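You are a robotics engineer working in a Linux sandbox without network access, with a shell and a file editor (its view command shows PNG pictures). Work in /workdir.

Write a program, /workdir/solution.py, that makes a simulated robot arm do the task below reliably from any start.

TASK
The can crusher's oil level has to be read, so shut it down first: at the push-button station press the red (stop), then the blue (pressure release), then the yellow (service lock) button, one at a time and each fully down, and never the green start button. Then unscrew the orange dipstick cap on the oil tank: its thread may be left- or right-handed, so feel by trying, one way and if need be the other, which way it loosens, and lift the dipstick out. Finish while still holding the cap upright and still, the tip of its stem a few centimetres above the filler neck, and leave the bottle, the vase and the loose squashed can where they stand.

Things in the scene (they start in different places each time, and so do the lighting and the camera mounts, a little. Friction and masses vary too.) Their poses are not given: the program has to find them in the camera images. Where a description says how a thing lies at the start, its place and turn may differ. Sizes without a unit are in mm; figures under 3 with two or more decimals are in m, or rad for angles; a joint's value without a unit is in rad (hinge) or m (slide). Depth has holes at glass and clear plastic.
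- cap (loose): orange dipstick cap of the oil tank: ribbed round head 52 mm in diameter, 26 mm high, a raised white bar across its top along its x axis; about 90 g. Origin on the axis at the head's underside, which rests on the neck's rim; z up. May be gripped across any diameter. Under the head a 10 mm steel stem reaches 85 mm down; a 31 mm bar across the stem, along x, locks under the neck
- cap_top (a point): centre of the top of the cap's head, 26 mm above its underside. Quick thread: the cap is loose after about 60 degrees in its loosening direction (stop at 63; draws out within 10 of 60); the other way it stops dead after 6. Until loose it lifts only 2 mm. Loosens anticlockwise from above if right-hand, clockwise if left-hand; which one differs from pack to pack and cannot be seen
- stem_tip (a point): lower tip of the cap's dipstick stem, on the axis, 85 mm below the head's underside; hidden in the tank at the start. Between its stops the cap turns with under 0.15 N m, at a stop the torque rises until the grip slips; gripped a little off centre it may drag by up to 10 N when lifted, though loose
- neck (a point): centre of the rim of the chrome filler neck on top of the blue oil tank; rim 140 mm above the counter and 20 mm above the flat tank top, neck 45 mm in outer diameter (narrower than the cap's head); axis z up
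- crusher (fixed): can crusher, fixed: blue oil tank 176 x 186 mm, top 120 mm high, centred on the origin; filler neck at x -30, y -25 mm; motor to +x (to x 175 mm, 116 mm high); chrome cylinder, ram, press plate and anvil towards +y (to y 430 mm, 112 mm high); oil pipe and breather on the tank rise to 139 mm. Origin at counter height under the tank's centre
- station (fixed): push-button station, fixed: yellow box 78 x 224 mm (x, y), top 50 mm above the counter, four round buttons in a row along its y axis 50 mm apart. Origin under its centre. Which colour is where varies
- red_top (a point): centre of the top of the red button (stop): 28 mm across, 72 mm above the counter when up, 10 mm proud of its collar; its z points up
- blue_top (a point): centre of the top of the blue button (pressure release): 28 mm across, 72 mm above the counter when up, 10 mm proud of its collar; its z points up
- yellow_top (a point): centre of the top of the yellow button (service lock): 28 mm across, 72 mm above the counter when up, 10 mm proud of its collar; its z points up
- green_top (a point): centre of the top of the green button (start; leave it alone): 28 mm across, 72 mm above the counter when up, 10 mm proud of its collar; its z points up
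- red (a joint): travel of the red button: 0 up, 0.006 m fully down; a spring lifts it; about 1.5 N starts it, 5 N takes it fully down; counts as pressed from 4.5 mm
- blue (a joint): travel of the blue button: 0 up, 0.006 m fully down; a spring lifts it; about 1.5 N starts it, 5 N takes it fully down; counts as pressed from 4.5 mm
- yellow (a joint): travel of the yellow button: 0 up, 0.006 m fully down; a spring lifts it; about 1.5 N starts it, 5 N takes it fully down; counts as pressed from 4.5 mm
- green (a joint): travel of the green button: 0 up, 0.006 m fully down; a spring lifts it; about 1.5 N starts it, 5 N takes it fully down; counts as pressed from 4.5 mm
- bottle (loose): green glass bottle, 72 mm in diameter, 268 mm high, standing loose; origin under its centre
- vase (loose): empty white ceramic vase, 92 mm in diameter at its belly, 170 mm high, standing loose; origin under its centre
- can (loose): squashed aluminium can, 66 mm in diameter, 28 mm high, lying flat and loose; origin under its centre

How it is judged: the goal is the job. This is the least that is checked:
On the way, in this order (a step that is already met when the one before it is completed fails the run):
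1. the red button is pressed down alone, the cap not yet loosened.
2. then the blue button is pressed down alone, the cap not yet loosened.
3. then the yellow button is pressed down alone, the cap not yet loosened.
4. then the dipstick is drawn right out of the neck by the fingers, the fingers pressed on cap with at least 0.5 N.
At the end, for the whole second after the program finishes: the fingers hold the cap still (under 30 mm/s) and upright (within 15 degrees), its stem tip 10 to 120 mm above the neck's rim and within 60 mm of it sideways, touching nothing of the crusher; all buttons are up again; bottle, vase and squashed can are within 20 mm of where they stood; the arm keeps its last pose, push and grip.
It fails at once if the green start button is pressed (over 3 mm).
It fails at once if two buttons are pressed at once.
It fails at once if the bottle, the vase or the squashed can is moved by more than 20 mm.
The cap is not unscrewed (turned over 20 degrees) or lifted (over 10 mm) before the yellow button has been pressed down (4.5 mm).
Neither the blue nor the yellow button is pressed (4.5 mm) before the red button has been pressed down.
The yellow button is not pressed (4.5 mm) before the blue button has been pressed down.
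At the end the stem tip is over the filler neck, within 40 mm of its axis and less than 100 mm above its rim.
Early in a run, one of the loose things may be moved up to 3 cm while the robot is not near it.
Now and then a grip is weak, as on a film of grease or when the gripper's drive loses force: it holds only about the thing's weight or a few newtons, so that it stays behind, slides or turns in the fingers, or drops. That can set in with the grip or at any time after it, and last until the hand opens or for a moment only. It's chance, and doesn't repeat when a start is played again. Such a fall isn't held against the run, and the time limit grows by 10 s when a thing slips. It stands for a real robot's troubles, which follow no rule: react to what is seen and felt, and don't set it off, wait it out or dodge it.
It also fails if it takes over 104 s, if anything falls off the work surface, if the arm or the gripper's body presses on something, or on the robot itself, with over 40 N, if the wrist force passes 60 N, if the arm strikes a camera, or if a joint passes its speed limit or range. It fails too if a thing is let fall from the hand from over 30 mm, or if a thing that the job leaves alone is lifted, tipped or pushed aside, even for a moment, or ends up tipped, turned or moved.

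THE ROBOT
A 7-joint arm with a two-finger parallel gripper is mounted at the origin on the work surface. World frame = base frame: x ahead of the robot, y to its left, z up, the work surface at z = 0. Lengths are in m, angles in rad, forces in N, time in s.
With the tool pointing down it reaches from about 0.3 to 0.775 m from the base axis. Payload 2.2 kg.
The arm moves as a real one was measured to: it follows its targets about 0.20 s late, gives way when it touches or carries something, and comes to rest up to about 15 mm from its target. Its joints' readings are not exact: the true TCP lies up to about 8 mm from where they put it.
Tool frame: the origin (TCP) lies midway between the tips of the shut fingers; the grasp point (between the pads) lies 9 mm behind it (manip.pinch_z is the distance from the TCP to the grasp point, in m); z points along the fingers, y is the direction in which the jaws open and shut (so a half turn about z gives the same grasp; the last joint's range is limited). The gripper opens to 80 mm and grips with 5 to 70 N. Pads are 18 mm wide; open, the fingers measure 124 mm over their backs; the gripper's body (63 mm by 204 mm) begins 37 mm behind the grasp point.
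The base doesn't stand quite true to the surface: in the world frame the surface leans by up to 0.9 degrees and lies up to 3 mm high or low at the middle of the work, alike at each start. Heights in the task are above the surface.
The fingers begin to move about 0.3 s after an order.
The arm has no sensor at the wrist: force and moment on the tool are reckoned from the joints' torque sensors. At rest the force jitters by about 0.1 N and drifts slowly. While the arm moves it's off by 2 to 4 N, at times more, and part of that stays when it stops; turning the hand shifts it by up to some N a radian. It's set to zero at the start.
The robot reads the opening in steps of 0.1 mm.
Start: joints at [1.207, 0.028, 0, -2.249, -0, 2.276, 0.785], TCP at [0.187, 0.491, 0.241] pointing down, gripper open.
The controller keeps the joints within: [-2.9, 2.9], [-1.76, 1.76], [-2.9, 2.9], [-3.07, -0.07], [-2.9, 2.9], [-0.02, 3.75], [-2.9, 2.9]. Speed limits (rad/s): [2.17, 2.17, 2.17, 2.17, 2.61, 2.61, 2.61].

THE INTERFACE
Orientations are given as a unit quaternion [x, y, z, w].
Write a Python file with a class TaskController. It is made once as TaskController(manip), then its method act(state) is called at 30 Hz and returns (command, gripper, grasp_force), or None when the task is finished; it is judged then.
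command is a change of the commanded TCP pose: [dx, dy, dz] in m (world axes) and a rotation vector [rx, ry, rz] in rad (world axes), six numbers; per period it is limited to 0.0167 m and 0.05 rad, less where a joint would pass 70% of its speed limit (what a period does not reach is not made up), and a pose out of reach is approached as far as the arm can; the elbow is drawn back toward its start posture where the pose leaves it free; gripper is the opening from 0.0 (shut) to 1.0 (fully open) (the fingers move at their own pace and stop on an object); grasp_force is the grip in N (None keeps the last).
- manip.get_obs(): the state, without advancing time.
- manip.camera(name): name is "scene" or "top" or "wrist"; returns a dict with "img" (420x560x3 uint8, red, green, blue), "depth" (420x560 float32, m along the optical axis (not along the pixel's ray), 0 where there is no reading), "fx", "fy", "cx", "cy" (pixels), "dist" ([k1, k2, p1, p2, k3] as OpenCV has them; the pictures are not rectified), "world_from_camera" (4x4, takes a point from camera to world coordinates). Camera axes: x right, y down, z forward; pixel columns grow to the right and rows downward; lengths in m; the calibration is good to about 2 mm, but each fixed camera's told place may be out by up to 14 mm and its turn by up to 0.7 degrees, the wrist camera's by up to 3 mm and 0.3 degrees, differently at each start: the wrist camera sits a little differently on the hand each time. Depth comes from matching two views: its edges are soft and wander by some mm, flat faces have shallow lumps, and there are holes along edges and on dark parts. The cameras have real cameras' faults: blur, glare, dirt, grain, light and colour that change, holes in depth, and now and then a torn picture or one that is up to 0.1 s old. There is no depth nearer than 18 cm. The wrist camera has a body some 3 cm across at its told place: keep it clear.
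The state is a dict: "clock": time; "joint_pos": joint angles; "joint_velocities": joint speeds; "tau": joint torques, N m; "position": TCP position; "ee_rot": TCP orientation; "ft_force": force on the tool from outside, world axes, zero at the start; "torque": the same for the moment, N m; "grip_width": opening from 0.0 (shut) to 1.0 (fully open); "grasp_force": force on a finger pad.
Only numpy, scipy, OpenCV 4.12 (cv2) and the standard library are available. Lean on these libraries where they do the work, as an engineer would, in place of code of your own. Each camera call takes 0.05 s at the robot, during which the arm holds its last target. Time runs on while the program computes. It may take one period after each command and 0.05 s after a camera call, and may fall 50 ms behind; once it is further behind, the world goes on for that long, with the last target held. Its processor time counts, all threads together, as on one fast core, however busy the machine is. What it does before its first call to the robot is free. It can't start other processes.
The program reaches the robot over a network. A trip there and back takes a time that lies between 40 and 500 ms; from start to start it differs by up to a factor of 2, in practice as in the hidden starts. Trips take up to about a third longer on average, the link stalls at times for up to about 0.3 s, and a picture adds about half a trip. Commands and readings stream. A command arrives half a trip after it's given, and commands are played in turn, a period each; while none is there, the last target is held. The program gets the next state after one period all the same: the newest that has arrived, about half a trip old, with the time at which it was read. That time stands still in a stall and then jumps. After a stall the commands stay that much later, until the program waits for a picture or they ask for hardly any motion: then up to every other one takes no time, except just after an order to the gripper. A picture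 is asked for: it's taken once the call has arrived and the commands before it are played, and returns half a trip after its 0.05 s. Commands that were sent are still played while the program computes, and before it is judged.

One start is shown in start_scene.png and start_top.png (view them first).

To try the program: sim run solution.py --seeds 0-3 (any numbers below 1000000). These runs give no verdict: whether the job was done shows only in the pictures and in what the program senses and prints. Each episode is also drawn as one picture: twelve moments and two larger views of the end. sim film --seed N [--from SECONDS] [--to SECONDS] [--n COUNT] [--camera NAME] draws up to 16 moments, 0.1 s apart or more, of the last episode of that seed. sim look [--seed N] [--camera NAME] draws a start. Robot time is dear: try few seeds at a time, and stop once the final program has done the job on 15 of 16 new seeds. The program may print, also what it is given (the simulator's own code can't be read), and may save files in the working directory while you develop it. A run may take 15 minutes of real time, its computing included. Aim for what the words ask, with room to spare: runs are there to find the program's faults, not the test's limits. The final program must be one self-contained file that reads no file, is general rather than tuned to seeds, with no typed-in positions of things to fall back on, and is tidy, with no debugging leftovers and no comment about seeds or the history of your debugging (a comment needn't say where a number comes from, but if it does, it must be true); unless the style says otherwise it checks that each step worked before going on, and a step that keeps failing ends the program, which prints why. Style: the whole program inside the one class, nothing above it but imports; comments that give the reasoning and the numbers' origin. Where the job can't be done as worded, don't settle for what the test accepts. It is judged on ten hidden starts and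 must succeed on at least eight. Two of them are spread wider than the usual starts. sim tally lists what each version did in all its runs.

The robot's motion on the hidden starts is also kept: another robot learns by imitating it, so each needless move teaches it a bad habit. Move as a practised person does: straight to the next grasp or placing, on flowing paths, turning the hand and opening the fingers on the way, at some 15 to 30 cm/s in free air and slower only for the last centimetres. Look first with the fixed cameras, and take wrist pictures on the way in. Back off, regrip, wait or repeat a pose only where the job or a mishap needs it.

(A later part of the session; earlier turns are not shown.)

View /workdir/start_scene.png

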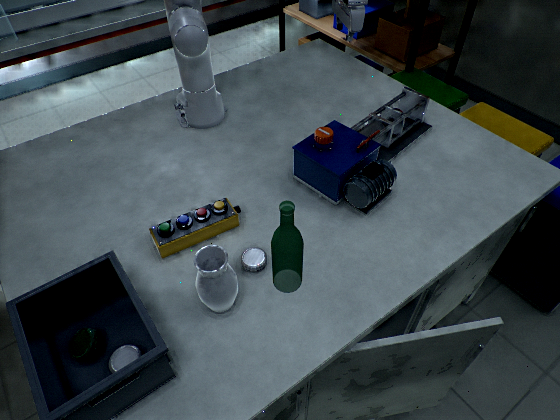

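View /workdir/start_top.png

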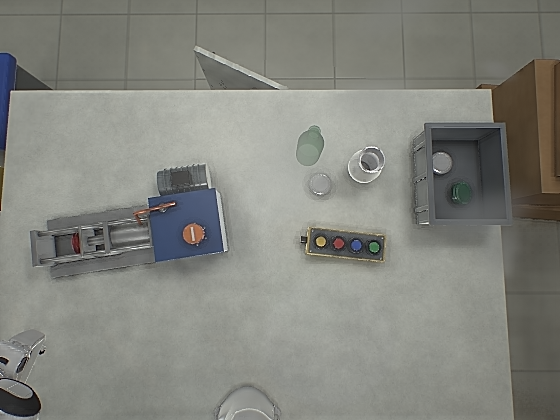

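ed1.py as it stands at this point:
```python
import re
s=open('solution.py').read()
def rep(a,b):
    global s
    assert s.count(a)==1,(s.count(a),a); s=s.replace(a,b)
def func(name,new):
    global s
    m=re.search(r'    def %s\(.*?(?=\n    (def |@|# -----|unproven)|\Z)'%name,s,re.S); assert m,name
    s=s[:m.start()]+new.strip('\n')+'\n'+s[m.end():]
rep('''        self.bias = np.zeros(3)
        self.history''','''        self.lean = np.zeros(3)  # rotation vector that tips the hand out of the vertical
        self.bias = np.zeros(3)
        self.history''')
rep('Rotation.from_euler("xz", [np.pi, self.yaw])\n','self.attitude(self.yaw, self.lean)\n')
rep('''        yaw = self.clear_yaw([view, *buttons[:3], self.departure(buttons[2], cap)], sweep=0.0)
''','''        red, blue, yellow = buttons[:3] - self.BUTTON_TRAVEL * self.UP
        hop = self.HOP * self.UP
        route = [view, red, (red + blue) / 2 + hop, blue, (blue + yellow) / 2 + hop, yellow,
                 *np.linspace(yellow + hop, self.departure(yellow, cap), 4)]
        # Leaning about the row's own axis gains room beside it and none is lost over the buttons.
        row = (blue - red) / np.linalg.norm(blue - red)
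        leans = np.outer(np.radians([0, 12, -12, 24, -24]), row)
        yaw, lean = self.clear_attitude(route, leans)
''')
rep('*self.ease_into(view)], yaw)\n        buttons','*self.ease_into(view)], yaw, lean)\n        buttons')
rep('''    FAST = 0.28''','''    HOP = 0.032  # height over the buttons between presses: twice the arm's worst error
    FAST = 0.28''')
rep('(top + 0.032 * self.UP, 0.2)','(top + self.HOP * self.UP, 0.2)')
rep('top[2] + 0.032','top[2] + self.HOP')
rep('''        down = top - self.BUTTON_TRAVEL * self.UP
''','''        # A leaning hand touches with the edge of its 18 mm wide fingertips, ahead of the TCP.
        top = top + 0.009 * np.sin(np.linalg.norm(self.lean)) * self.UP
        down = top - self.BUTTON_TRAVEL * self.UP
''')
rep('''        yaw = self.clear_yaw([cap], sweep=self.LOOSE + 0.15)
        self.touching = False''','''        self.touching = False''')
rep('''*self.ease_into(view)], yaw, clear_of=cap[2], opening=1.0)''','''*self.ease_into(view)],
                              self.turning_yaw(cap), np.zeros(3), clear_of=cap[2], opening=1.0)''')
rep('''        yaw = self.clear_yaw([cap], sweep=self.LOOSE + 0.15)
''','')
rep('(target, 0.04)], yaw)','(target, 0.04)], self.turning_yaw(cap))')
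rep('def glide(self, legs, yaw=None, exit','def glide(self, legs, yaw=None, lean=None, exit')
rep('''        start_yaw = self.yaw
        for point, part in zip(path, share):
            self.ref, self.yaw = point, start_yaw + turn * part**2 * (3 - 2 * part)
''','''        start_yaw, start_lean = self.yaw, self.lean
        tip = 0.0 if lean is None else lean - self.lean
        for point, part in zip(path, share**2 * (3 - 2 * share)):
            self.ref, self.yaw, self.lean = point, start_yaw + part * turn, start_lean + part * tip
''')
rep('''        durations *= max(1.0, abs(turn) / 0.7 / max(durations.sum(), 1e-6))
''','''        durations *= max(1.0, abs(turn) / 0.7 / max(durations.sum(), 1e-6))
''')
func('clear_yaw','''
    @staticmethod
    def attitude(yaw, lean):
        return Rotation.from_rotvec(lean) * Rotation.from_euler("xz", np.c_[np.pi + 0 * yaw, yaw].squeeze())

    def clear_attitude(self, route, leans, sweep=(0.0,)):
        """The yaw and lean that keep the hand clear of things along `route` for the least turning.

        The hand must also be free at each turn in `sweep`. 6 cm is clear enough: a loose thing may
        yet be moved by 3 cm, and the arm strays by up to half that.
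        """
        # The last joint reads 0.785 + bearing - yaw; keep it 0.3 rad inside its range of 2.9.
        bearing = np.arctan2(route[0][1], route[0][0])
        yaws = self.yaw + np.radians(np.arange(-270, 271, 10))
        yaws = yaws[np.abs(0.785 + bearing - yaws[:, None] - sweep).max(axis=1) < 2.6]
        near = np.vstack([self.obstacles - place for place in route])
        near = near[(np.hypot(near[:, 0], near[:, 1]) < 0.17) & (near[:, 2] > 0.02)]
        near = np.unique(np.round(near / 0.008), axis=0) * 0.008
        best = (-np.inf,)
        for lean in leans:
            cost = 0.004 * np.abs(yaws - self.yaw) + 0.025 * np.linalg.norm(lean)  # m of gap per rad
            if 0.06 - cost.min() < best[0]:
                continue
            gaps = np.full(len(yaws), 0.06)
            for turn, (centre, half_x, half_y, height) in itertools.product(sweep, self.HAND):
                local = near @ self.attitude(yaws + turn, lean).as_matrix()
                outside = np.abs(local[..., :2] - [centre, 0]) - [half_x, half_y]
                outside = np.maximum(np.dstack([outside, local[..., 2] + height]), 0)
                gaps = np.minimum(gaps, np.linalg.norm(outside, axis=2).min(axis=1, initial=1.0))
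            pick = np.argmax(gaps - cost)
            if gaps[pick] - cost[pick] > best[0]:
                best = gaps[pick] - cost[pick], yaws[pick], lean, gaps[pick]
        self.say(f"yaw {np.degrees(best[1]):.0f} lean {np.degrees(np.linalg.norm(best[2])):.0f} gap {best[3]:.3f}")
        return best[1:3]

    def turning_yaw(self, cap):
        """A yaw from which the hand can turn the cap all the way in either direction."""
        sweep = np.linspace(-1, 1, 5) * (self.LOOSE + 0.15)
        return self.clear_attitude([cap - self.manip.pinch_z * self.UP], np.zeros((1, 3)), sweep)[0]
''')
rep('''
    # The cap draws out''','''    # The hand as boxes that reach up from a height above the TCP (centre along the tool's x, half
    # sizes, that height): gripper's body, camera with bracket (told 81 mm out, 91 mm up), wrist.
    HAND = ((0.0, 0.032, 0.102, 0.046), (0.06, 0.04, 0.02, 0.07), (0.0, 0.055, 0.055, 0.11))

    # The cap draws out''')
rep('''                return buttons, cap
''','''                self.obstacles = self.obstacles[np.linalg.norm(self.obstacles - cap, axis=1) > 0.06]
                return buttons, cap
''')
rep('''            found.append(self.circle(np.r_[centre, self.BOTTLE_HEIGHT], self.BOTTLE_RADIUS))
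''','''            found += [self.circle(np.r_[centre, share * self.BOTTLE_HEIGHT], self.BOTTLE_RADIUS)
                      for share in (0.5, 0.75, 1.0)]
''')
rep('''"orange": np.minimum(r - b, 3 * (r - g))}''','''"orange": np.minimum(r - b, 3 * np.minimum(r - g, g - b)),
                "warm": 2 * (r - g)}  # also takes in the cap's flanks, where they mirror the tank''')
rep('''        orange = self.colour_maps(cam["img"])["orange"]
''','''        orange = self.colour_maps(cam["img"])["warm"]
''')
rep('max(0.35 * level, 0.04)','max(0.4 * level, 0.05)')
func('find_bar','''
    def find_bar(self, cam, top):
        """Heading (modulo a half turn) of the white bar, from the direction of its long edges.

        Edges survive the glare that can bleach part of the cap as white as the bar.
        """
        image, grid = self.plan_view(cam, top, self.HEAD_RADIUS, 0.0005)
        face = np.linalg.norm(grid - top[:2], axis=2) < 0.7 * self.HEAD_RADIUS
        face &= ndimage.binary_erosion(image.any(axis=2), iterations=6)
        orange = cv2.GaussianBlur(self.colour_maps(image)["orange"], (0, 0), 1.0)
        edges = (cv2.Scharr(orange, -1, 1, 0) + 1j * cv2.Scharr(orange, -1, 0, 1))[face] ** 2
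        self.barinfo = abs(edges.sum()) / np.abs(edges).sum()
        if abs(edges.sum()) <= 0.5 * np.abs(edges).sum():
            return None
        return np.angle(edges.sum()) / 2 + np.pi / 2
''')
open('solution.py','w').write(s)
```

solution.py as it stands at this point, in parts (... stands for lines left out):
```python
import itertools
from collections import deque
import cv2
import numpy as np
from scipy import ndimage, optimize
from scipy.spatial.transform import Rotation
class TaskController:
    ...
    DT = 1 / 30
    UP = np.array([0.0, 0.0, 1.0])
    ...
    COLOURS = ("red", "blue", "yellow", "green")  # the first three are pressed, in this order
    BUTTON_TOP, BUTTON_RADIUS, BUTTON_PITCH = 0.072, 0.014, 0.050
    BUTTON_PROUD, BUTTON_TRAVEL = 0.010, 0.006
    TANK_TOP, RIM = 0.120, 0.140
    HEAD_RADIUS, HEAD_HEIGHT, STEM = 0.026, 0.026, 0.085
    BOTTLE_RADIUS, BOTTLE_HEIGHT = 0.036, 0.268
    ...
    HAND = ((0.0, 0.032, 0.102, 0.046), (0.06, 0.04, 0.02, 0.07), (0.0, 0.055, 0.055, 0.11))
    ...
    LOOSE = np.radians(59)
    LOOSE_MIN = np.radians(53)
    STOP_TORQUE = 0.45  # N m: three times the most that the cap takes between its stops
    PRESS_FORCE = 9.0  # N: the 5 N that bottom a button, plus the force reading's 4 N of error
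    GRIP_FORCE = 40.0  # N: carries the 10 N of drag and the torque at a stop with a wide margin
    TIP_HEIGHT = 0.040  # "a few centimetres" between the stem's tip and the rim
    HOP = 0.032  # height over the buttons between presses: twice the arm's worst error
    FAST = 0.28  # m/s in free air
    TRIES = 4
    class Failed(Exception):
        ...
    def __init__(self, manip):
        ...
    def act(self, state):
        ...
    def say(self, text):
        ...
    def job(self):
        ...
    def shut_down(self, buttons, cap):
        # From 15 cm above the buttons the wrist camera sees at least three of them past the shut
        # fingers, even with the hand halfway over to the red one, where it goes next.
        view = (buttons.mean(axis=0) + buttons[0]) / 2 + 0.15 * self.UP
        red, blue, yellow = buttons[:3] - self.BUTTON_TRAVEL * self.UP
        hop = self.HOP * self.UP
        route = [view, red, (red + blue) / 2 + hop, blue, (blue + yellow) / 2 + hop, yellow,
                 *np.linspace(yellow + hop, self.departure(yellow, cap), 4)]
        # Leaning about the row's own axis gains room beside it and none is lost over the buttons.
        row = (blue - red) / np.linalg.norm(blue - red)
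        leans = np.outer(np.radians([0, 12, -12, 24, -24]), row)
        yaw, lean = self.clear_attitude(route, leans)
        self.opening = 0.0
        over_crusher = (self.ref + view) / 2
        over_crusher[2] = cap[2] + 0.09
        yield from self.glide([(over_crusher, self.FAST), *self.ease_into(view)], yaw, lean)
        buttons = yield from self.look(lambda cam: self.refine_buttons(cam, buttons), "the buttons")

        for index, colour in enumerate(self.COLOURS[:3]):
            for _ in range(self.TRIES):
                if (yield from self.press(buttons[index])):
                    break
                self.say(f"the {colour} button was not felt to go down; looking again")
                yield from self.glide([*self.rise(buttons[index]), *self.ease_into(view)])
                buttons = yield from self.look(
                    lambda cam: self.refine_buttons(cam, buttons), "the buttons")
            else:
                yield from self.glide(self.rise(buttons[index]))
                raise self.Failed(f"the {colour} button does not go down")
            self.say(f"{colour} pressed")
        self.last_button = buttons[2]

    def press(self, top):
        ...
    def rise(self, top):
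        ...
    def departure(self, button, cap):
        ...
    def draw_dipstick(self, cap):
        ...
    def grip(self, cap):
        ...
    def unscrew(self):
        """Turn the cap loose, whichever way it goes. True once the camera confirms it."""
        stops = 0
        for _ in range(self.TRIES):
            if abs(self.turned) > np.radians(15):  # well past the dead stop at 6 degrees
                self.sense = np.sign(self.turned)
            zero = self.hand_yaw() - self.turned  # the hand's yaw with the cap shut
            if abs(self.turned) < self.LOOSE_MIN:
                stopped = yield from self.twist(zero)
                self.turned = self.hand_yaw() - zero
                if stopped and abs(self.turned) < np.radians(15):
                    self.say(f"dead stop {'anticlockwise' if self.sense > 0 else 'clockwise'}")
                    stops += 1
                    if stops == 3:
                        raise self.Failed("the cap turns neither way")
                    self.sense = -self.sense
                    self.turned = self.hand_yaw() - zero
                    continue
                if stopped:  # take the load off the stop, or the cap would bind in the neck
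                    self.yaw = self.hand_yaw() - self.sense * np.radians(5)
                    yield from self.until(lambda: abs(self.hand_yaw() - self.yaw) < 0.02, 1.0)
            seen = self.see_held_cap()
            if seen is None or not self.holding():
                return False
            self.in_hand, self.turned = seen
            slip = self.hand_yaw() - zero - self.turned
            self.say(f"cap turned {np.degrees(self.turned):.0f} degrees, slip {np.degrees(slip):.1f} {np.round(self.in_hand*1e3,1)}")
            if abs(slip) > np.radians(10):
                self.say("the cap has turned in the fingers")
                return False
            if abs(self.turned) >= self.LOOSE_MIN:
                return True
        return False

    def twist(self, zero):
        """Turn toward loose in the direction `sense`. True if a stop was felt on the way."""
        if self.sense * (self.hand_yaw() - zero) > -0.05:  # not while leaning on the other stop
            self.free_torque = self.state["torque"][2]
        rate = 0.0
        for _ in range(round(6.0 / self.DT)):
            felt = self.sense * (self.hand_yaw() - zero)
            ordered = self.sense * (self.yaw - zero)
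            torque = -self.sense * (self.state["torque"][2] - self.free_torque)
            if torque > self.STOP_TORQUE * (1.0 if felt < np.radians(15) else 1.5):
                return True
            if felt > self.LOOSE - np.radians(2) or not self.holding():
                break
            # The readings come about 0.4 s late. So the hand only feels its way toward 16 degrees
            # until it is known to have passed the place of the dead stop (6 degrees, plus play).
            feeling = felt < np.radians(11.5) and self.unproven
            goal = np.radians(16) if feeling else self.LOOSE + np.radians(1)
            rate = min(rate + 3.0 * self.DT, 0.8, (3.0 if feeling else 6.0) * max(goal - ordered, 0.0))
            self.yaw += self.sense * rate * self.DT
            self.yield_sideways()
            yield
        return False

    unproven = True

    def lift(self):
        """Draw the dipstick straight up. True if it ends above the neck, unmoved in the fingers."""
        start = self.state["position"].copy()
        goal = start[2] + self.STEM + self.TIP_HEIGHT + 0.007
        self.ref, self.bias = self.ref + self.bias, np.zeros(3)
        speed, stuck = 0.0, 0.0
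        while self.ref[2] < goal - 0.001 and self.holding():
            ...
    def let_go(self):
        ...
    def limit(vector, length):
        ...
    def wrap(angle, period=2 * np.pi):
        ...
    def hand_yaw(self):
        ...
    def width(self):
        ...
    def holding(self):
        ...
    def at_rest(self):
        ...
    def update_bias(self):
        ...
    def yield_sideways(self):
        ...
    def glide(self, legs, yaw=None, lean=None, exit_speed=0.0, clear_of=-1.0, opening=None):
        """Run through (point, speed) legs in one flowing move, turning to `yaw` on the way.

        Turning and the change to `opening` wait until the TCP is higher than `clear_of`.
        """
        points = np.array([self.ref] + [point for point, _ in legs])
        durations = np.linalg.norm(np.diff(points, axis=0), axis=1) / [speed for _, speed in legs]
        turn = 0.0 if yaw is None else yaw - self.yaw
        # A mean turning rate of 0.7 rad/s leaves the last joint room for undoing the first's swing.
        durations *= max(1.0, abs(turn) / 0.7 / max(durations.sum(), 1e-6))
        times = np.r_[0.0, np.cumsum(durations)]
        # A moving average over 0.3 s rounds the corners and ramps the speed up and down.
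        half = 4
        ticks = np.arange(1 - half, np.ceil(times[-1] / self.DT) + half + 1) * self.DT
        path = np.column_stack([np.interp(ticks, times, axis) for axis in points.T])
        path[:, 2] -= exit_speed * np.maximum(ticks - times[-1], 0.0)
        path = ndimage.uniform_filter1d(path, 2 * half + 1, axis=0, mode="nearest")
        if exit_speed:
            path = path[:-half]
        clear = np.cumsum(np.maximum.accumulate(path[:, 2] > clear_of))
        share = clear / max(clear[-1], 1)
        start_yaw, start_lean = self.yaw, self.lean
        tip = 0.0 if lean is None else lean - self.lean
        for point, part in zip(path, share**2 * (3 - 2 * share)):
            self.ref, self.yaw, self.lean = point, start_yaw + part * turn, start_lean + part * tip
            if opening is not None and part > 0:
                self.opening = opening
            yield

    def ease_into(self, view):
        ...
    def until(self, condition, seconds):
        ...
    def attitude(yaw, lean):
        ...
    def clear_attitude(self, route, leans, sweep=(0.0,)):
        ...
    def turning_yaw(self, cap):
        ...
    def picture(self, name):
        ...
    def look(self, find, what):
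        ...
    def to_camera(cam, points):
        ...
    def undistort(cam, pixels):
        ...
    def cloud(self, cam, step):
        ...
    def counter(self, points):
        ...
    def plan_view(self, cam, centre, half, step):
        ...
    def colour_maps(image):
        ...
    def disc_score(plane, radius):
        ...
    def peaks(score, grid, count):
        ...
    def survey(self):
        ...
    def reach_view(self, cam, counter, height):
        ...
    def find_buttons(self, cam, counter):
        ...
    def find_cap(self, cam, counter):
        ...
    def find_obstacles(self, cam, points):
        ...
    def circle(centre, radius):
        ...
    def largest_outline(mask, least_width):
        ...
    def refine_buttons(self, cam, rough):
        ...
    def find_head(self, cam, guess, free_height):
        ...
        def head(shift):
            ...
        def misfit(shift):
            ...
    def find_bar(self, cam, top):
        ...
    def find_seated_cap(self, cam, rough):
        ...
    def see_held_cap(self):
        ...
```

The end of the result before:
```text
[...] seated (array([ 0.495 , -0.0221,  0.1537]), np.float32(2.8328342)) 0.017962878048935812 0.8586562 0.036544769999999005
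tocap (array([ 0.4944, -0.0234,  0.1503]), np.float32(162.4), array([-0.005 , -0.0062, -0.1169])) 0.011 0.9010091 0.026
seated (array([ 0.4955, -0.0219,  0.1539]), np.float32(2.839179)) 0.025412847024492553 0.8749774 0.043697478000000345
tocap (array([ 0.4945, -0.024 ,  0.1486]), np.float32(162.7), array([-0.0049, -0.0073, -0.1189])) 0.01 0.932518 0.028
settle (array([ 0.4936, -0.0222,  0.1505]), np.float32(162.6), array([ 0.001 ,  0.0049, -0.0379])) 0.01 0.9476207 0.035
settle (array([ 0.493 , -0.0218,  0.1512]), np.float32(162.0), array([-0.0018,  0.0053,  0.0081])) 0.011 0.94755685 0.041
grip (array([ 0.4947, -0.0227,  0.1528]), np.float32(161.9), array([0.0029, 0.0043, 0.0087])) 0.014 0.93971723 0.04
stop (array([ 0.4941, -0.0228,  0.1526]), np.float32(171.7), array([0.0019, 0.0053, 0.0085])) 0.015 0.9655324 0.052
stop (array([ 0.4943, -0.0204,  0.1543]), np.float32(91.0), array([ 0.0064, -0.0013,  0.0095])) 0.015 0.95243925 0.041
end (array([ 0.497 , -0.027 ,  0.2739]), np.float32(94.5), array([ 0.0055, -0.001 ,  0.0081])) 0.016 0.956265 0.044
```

```bash
cd /workdir; cat > edlib.py <<'E'
import re
s=open('solution.py').read()
def rep(a,b):
    global s
    assert s.count(a)==1,(s.count(a),a); s=s.replace(a,b)
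def func(name,new):
    global s
    m=re.search(r'    def %s\(.*?(?=\n    (def |@|# -----|unproven)|\Z)'%name,s,re.S); assert m,name
    s=s[:m.start()]+new.strip('\n')+'\n'+s[m.end():]
def save(): open('solution.py','w').write(s)
E
cat > ed2.py <<'E'
from edlib import *
rep('''        over_crusher = (self.ref + view) / 2
        over_crusher[2] = cap[2] + 0.09
        yield from self.glide([(over_crusher, self.FAST), *self.ease_into(view)], yaw, lean)
''','''        # The way there bows just enough to stay out of the arm's inner limit and over the cap.
        middle = (self.ref + view) / 2
        bow = np.r_[middle[:2] * max(0.36 / np.linalg.norm(middle[:2]) - 1, 0.0),
                    max(cap[2] + 0.08 - middle[2], 0.0)]
        arc = [(self.ref + part * (view - self.ref) + 4 * part * (1 - part) * bow, self.FAST)
               for part in np.arange(1, 8) / 8]
        yield from self.glide([*arc, *self.ease_into(view)], yaw, lean)
''')
rep('rate of 0.7 rad/s','rate of 0.55 rad/s'); rep('abs(turn) / 0.7','abs(turn) / 0.55')
rep('''                    self.sense = -self.sense
                    self.turned = self.hand_yaw() - zero
''','''                    self.sense = -self.sense
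''')
rep("feeling = felt < np.radians(11.5) and self.unproven","feeling = felt < np.radians(11.5) and not reversing")
rep('''        if self.sense * (self.hand_yaw() - zero) > -0.05:  # not while leaning on the other stop
            self.free_torque = self.state["torque"][2]
        rate''','''        rate''')
rep('def twist(self, zero):','def twist(self, zero, free_torque, reversing):')
rep('self.state["torque"][2] - self.free_torque','self.state["torque"][2] - free_torque')
rep('self.twist(zero)','self.twist(zero, free_torque, stops > 0)')
rep('''        stops = 0
''','''        stops, free_torque = 0, self.state["torque"][2]
''')
rep('''    unproven = True

''','')
save()
E
python3 ed2.py
cat > mk.sh <<'E'
#!/bin/bash
# usage: mk.sh [inject-file]  -> dev.py (solution + logging)
sed 's/^class TaskController/class Base/' solution.py > dev.py
cat >> dev.py <<'P'

import pickle, time
class TaskController(Base):
    def __init__(s, m):
        super().__init__(m); s.log=[]; s.pics=[]; s.mem={}
    def where(s):
        g=s.steps; n=[]
        while g is not None:
            n.append(g.gi_code.co_name); g=g.gi_yieldfrom
        return '.'.join(n[2:] or n)
    def picture(s, name):
        c=super().picture(name); s.pics.append(('',name,c,s.state,len(s.log))); return c
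    def act(s, st):
        r=super().act(st)
        if r is None:
            f='/workdir/data/r_%d.pkl'%(time.time()*1000); print(f,'lag',round(s.lag,1))
            s.picture('wrist'); s.picture('scene')
            pickle.dump((s.log,s.pics),open(f,'wb')); return None
        s.log.append((s.where(),s.sent[0].copy(),s.yaw,st))
        return s.inject(r)
    def inject(s, r):
        return r
P
[ -n "$1" ] && cat $1 >> dev.py; true
E
chmod +x mk.sh; ./mk.sh; sim run dev.py --seeds 2-5
```

```text
seed 2: ran (20.7 s, 0.66 s of it while the program computed)
  peaks (forces smoothed over 0.04 s; joint_speed as a share of its limit): {'wrist_N': 19.89, 'joint_speed': 0.31}
  printed:
      0.1 s  yaw 69 lean 0 gap 0.060
      3.8 s  fits [0.171 0.098 0.133 0.088] shift [ -5. -10.]
      5.9 s  press error [-0.6 -0.4  1.5] push 18.4
      5.9 s  red pressed
      8.4 s  press error [-0.1  2.1  0.3] push 12.2
      8.4 s  blue pressed
     10.9 s  press error [-1.1  1.8  2.3] push 13.7
     10.9 s  yellow pressed
     10.9 s  yaw 69 lean 0 gap 0.060
     13.2 s  yaw 69 lean 0 gap 0.060
     15.0 s  grip error [0.6 0.5 3. ]
     16.3 s  dead stop anticlockwise
     18.8 s  giving up: todo
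    /workdir/data/r_1799225521690.pkl lag 8.9
seed 3: ran (25.32 s, 0.38 s of it while the program computed)
  peaks (forces smoothed over 0.04 s; joint_speed as a share of its limit): {'wrist_N': 16.64, 'joint_speed': 0.49}
  printed:
      0.2 s  yaw 129 lean 0 gap 0.060
      4.7 s  fits [0.242 0.136 0.141 0.137] shift [1. 5.]
      7.2 s  press error [ 1.1 -0.3 -0.8] push 14.6
      7.2 s  red pressed
      9.9 s  press error [-1.3  0.8  2.1] push 11.7
      9.9 s  blue pressed
     12.6 s  press error [-0.1  0.6  1.1] push 11.9
     12.6 s  yellow pressed
     12.6 s  yaw 129 lean 0 gap 0.060
     15.4 s  yaw 129 lean 0 gap 0.060
     17.1 s  grip error [1.2 0.4 2.8]
     20.8 s  cap turned 64 degrees, slip -5.2 [ -2.5  43.1 108.7]
     23.4 s  the cap has slipped out of the fingers
     23.4 s  giving up: todo
    /workdir/data/r_1799225526946.pkl lag 11.3
seed 4: ran (23.18 s, 0.42 s of it while the program computed)
  peaks (forces smoothed over 0.04 s; joint_speed as a share of its limit): {'wrist_N': 23.89, 'joint_speed': 0.31}
  printed:
      0.1 s  yaw 69 lean 0 gap 0.060
      3.8 s  fits [0.239 0.162 0.15  0.105] shift [ 16. -10.]
      6.2 s  press error [ 1.7 -0.   2.6] push 12.1
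      6.2 s  red pressed
      8.8 s  press error [-0.5  0.1  4.5] push 11.5
      8.8 s  blue pressed
     11.3 s  press error [-1.8  2.6  3.8] push 16.7
     11.3 s  yellow pressed
     11.3 s  yaw 69 lean 0 gap 0.060
     14.0 s  yaw 69 lean 0 gap 0.060
     15.7 s  grip error [-1.   0.2  2.7]
     17.1 s  dead stop anticlockwise
     19.5 s  cap turned -61 degrees, slip 3.1 [ -2.8  45.2 110.2]
     21.5 s  dipstick out, tip 41 mm above the rim, slid [-0.3 -0.  -0.1]
    /workdir/data/r_1799225525097.pkl lag 11.2
seed 5: ran (22.51 s, 0.53 s of it while the program computed)
  peaks (forces smoothed over 0.04 s; joint_speed as a share of its limit): {'wrist_N': 20.27, 'joint_speed': 0.31}
  printed:
      0.1 s  yaw 69 lean 0 gap 0.060
      3.7 s  fits [0.291 0.181 0.141 0.12 ] shift [10. -4.]
      5.7 s  press error [-1.  -1.   1.7] push 14.4
      5.7 s  red pressed
      7.8 s  press error [-0.5 -1.4  2.5] push 11.5
      7.8 s  blue pressed
     10.3 s  press error [-0.6  1.8  1.2] push 12.4
     10.3 s  yellow pressed
     10.3 s  yaw 69 lean 0 gap 0.060
     13.2 s  yaw 69 lean 0 gap 0.060
     14.8 s  grip error [2.4 1.  2.6]
     18.5 s  cap turned 55 degrees, slip 3.7 [ -2.3  47.1 110.4]
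     20.7 s  dipstick out, tip 42 mm above the rim, slid [0.2 0.6 1.2]
    /workdir/data/r_1799225525294.pkl lag 9.5
seed 2 drawn, picture: /workdir/pics/film_14_2.png
seed 3 drawn, picture: /workdir/pics/film_14_3.png
seed 4 drawn, picture: /workdir/pics/film_14_4.png
seed 5 drawn, picture: /workdir/pics/film_14_5.png
4 run
```

```bash
cd /workdir; python3 view.py data/r_1799225521690.pkl; cp pics/v.png pics/v0.png; cp pics/p.png pics/p0.png;  python3 view.py data/r_1799225526946.pkl
```

View /workdir/pics/v0.png

View /workdir/pics/p0.png

View /workdir/pics/v.png

View /workdir/pics/p.png

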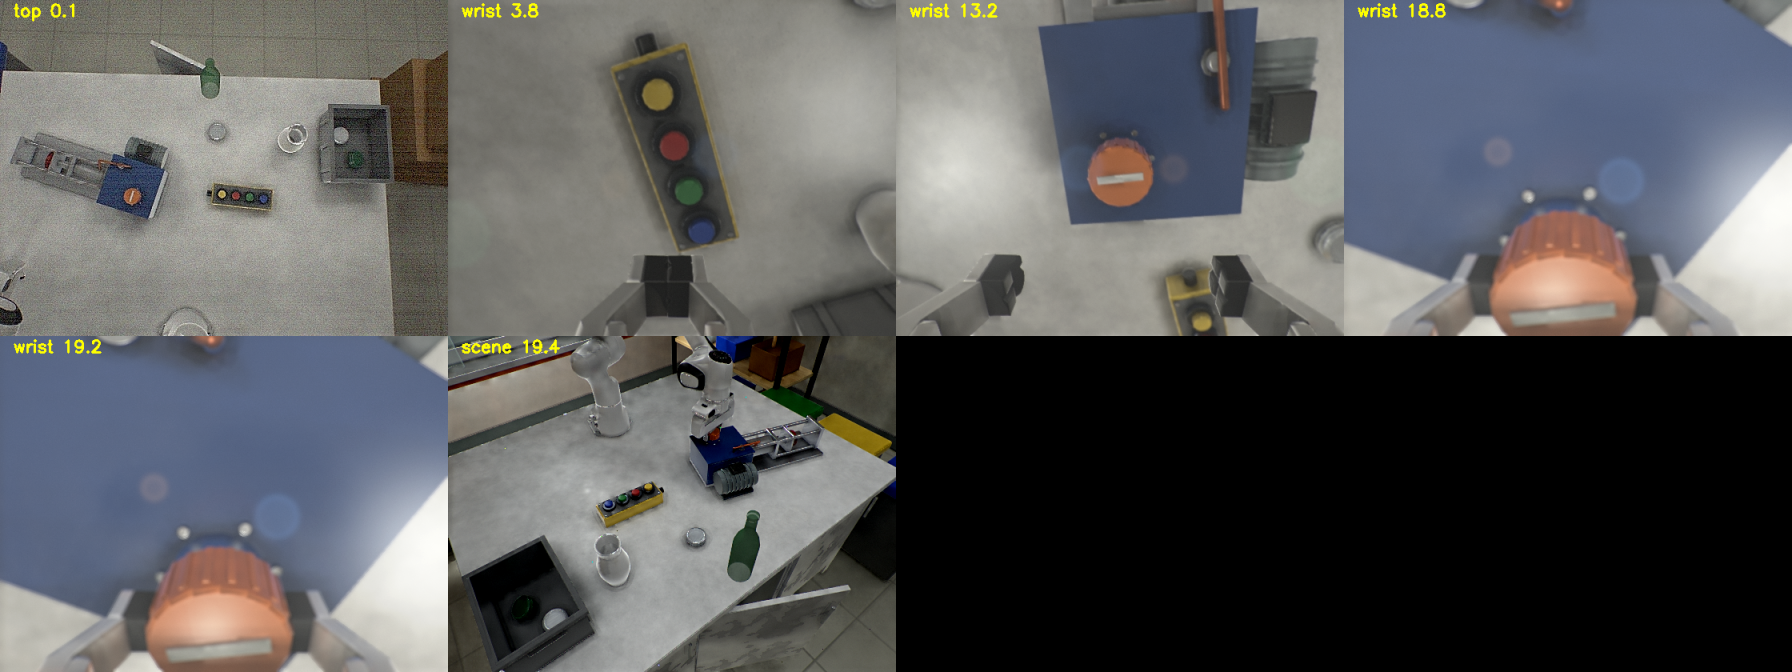

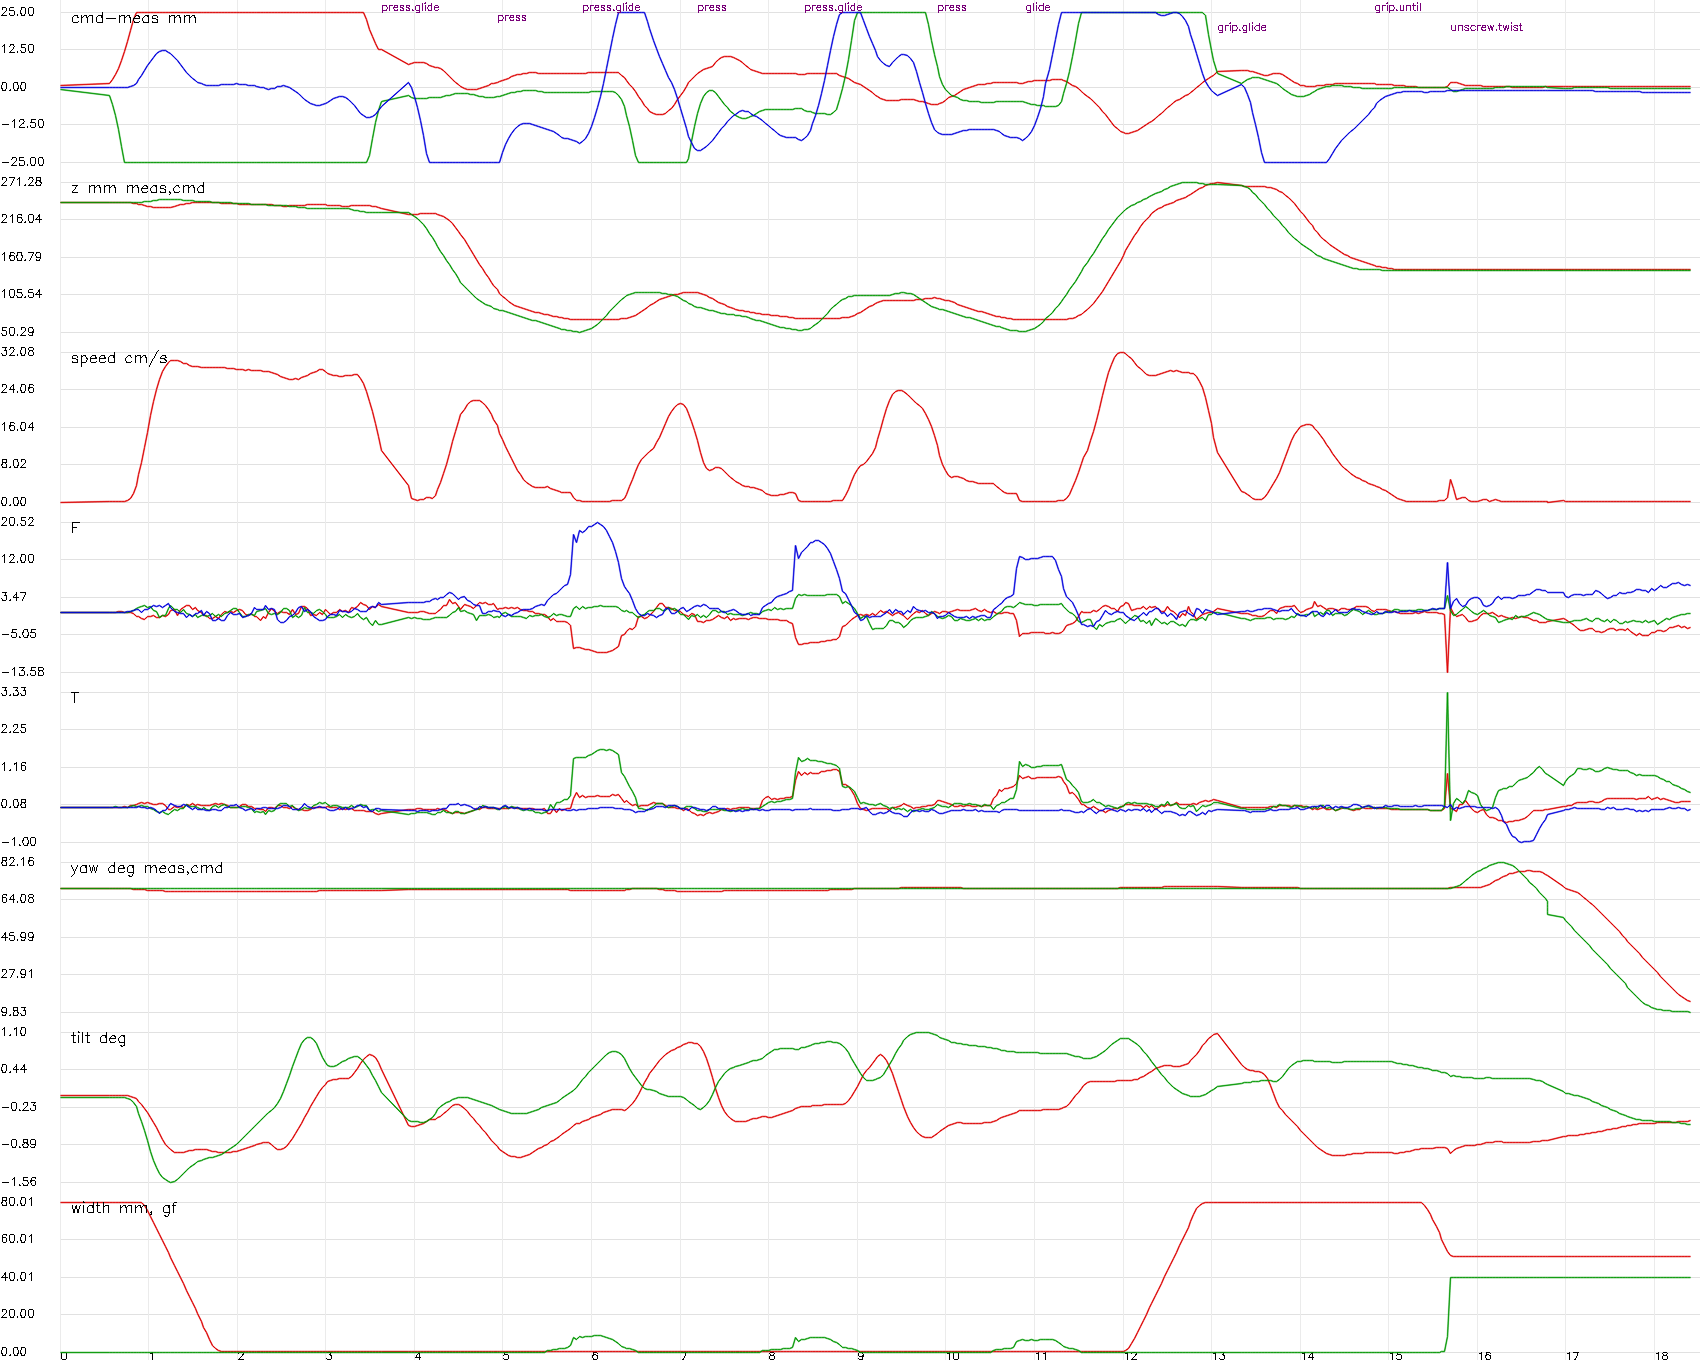

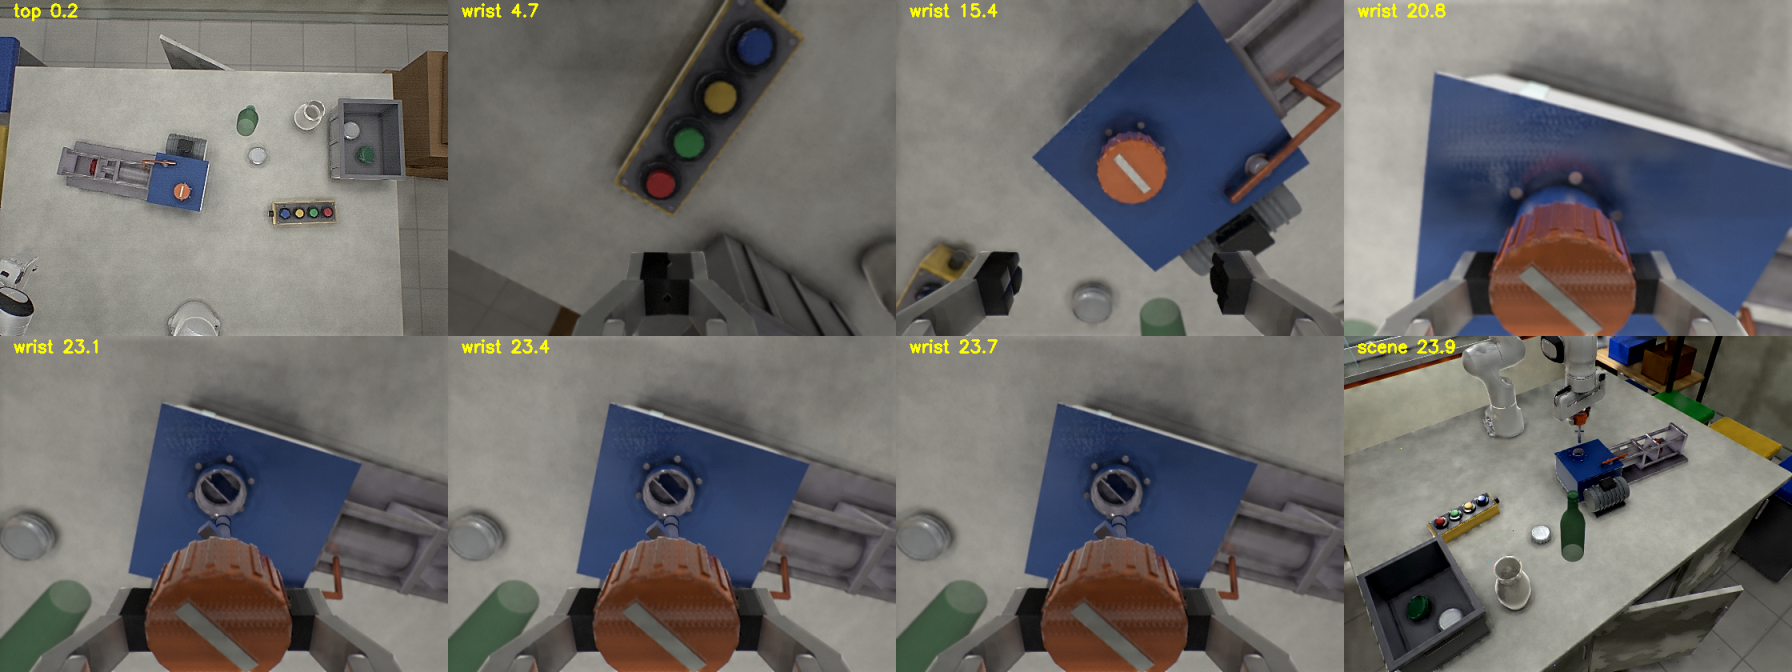

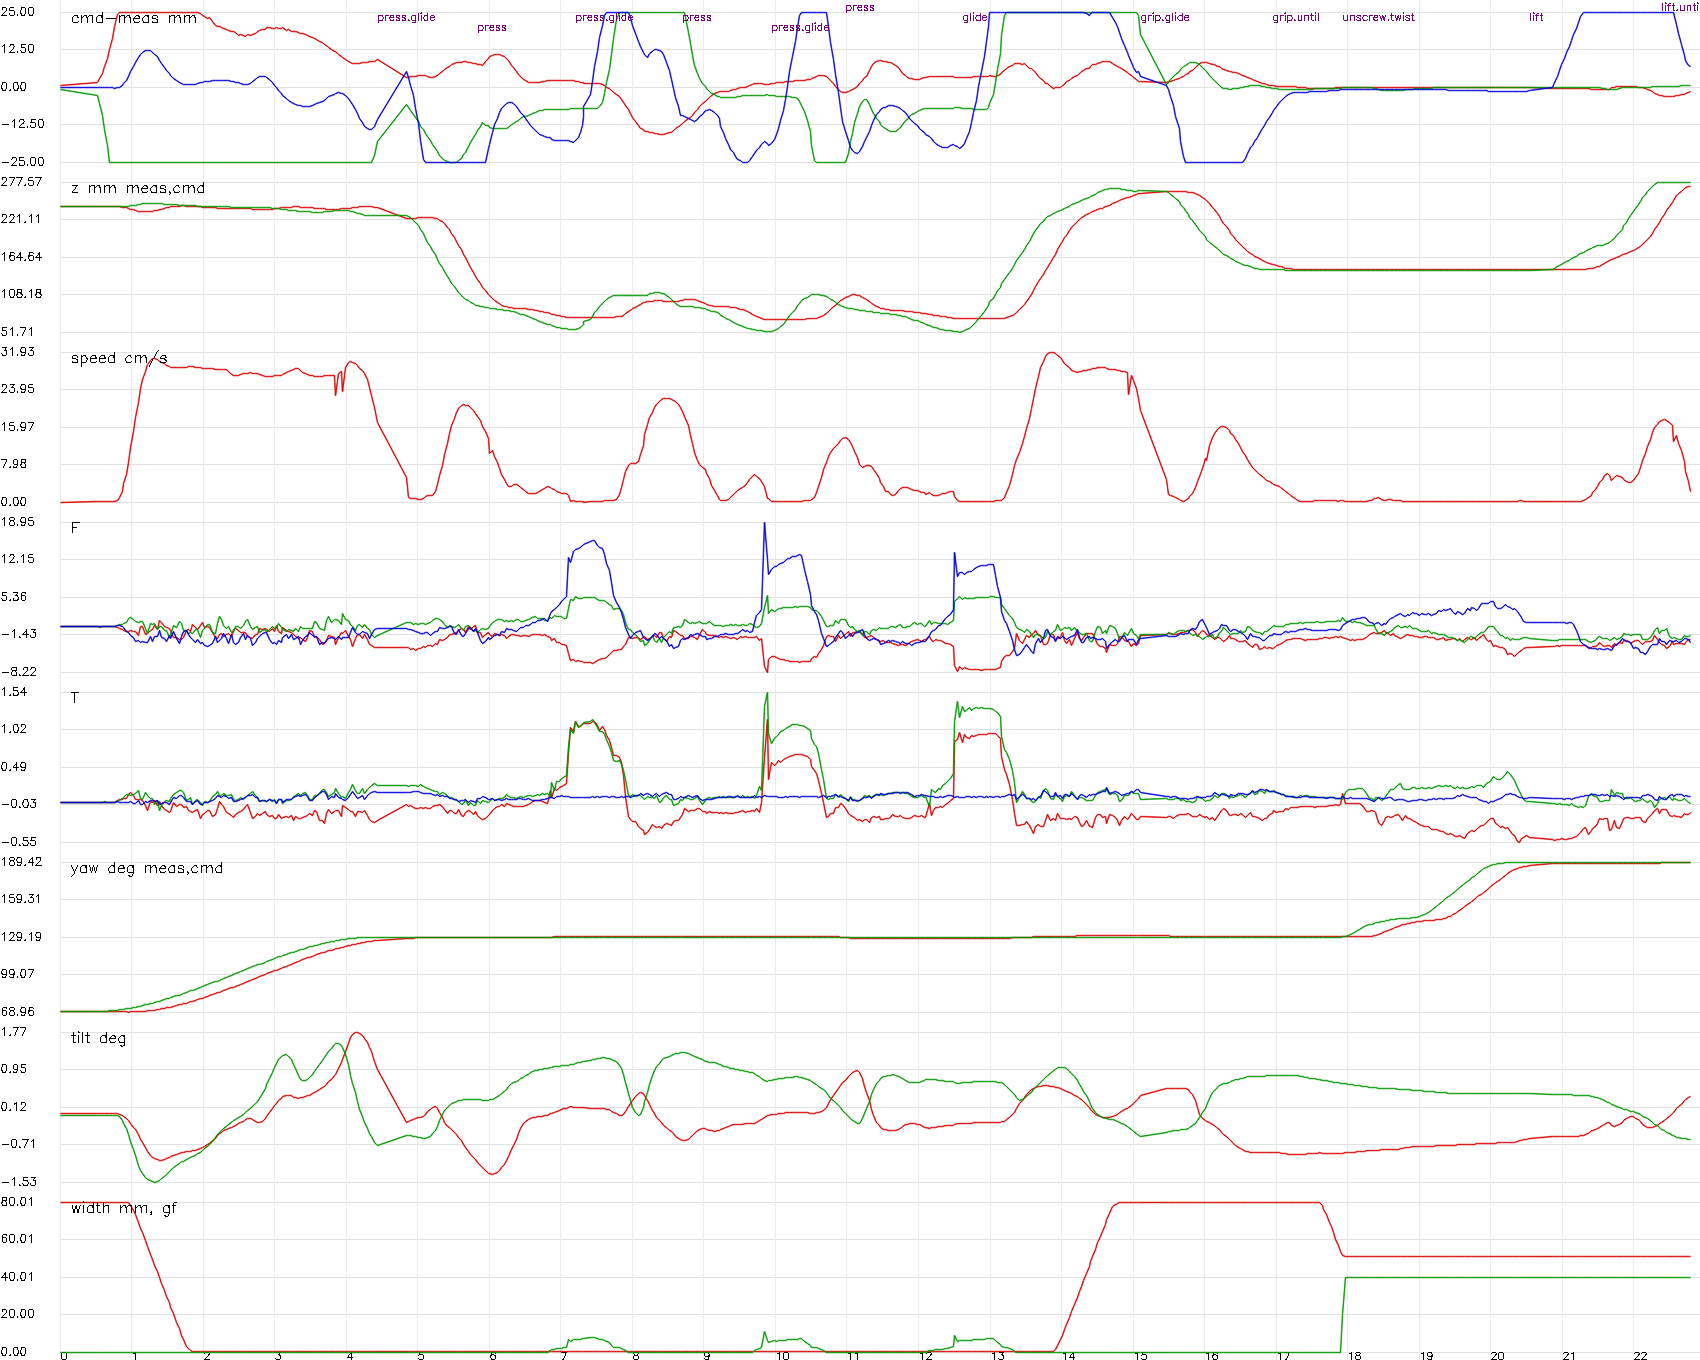

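```bash
cd /workdir; cat > t3.py <<'E'
import pickle,glob,numpy as np,cv2,sys
from scipy.spatial.transform import Rotation as Rot
from solution import TaskController as T
np.set_printoptions(precision=1,suppress=True,linewidth=200)
s=T(None);R=[]
o=s.find_bar
def fb(cam,top):
    im,g=s.plan_view(cam,top,.03,.0005);m=s.colour_maps(im)['orange']
    row.append(np.vstack([im[...,::-1],cv2.applyColorMap(np.clip(m*600,0,255).astype('u1'),cv2.COLORMAP_TURBO)]));return o(cam,top)
s.find_bar=fb;row=[]
for f in sorted(glob.glob('data/r_*'))[int(sys.argv[1]):]:
    log,pics=pickle.load(open(f,'rb'));print(f)
    for _,n,cam,st,i in pics:
        if n!='wrist' or st['position'][2]<.12 or st['grip_width']<.3 : continue
        s.state=st;s.misfit=s.barinfo=-1
        if st['grip_width']>.9: r=s.find_seated_cap(cam,st['position'])
        else: r=s.find_head(cam,st['position']+[0,0,.009],True)
        Rr=Rot.from_quat(st['ee_rot']);x=Rr.apply([1,0,0]);yaw=np.arctan2(x[1],x[0])
        print('  %.1f'%st['clock'],r and (Rr.inv().apply(r[0]-st['position'])*1e3,'bar-yaw %.1f'%np.degrees(s.wrap(r[1]-yaw,np.pi))),'misfit %.3f'%s.misfit,np.round(s.barinfo,2),'w %.1f f %.1f'%(st['grip_width']*80,st['grasp_force']))
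while len(row)%12: row.append(row[0]*0)
cv2.imwrite('pics/v.png',np.vstack([np.hstack(row[i:i+12]) for i in range(0,len(row),12)]))
E
python3 t3.py 0
```

View /workdir/pics/v.png

```text
data/r_1799225521690.pkl
  13.2 (array([ -6.1,   2.1, 116.8]), 'bar-yaw -84.9') misfit 0.020 0.83 w 80.0 f 0.0
  18.8 (array([-2.1,  0.3, -7.1]), 'bar-yaw -83.0') misfit 0.013 0.84 w 51.4 f 6.8
  19.2 (array([-2.1,  0.3, -7.1]), 'bar-yaw -83.2') misfit 0.014 0.84 w 51.0 f 40.0
data/r_1799225525097.pkl
  14.0 (array([  1. ,  19.1, 102.3]), 'bar-yaw -56.3') misfit 0.044 0.88 w 80.0 f 0.0
  19.5 (array([-1.7, -0.2, -5.2]), 'bar-yaw -59.2') misfit 0.023 0.8 w 51.1 f 39.8
  21.5 (array([-1.5, -0.5, -5.4]), 'bar-yaw -59.0') misfit 0.019 0.84 w 51.1 f 39.9
  21.6 (array([-1.7, -0.4, -5.3]), 'bar-yaw -58.9') misfit 0.019 0.82 w 51.1 f 39.9
data/r_1799225525294.pkl
  13.2 (array([  3.8,  12.1, 103.5]), 'bar-yaw -78.3') misfit 0.019 0.87 w 80.0 f 0.0
  18.5 (array([-3.6,  0.4, -5.7]), 'bar-yaw -82.1') misfit 0.034 0.94 w 51.1 f 39.6
  20.7 (array([-4.5,  0.7, -4.9]), 'bar-yaw -84.1') misfit 0.046 0.93 w 51.1 f 39.7
  20.9 (array([-4.5,  0.5, -4.9]), 'bar-yaw -84.0') misfit 0.047 0.93 w 51.1 f 39.7
data/r_1799225526946.pkl
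  15.4 (array([  2.4,  10.6, 108.5]), 'bar-yaw 39.9') misfit 0.033 0.92 w 80.0 f 0.0
  20.8 (array([ 0.8,  0.1, -5.8]), 'bar-yaw 45.8') misfit 0.016 0.81 w 51.0 f 40.0
  23.1 None misfit 0.088 -1 w 51.0 f 40.0
  23.4 None misfit 0.091 -1 w 51.0 f 40.0
  23.7 None misfit 0.087 -1 w 51.0 f 40.0
```

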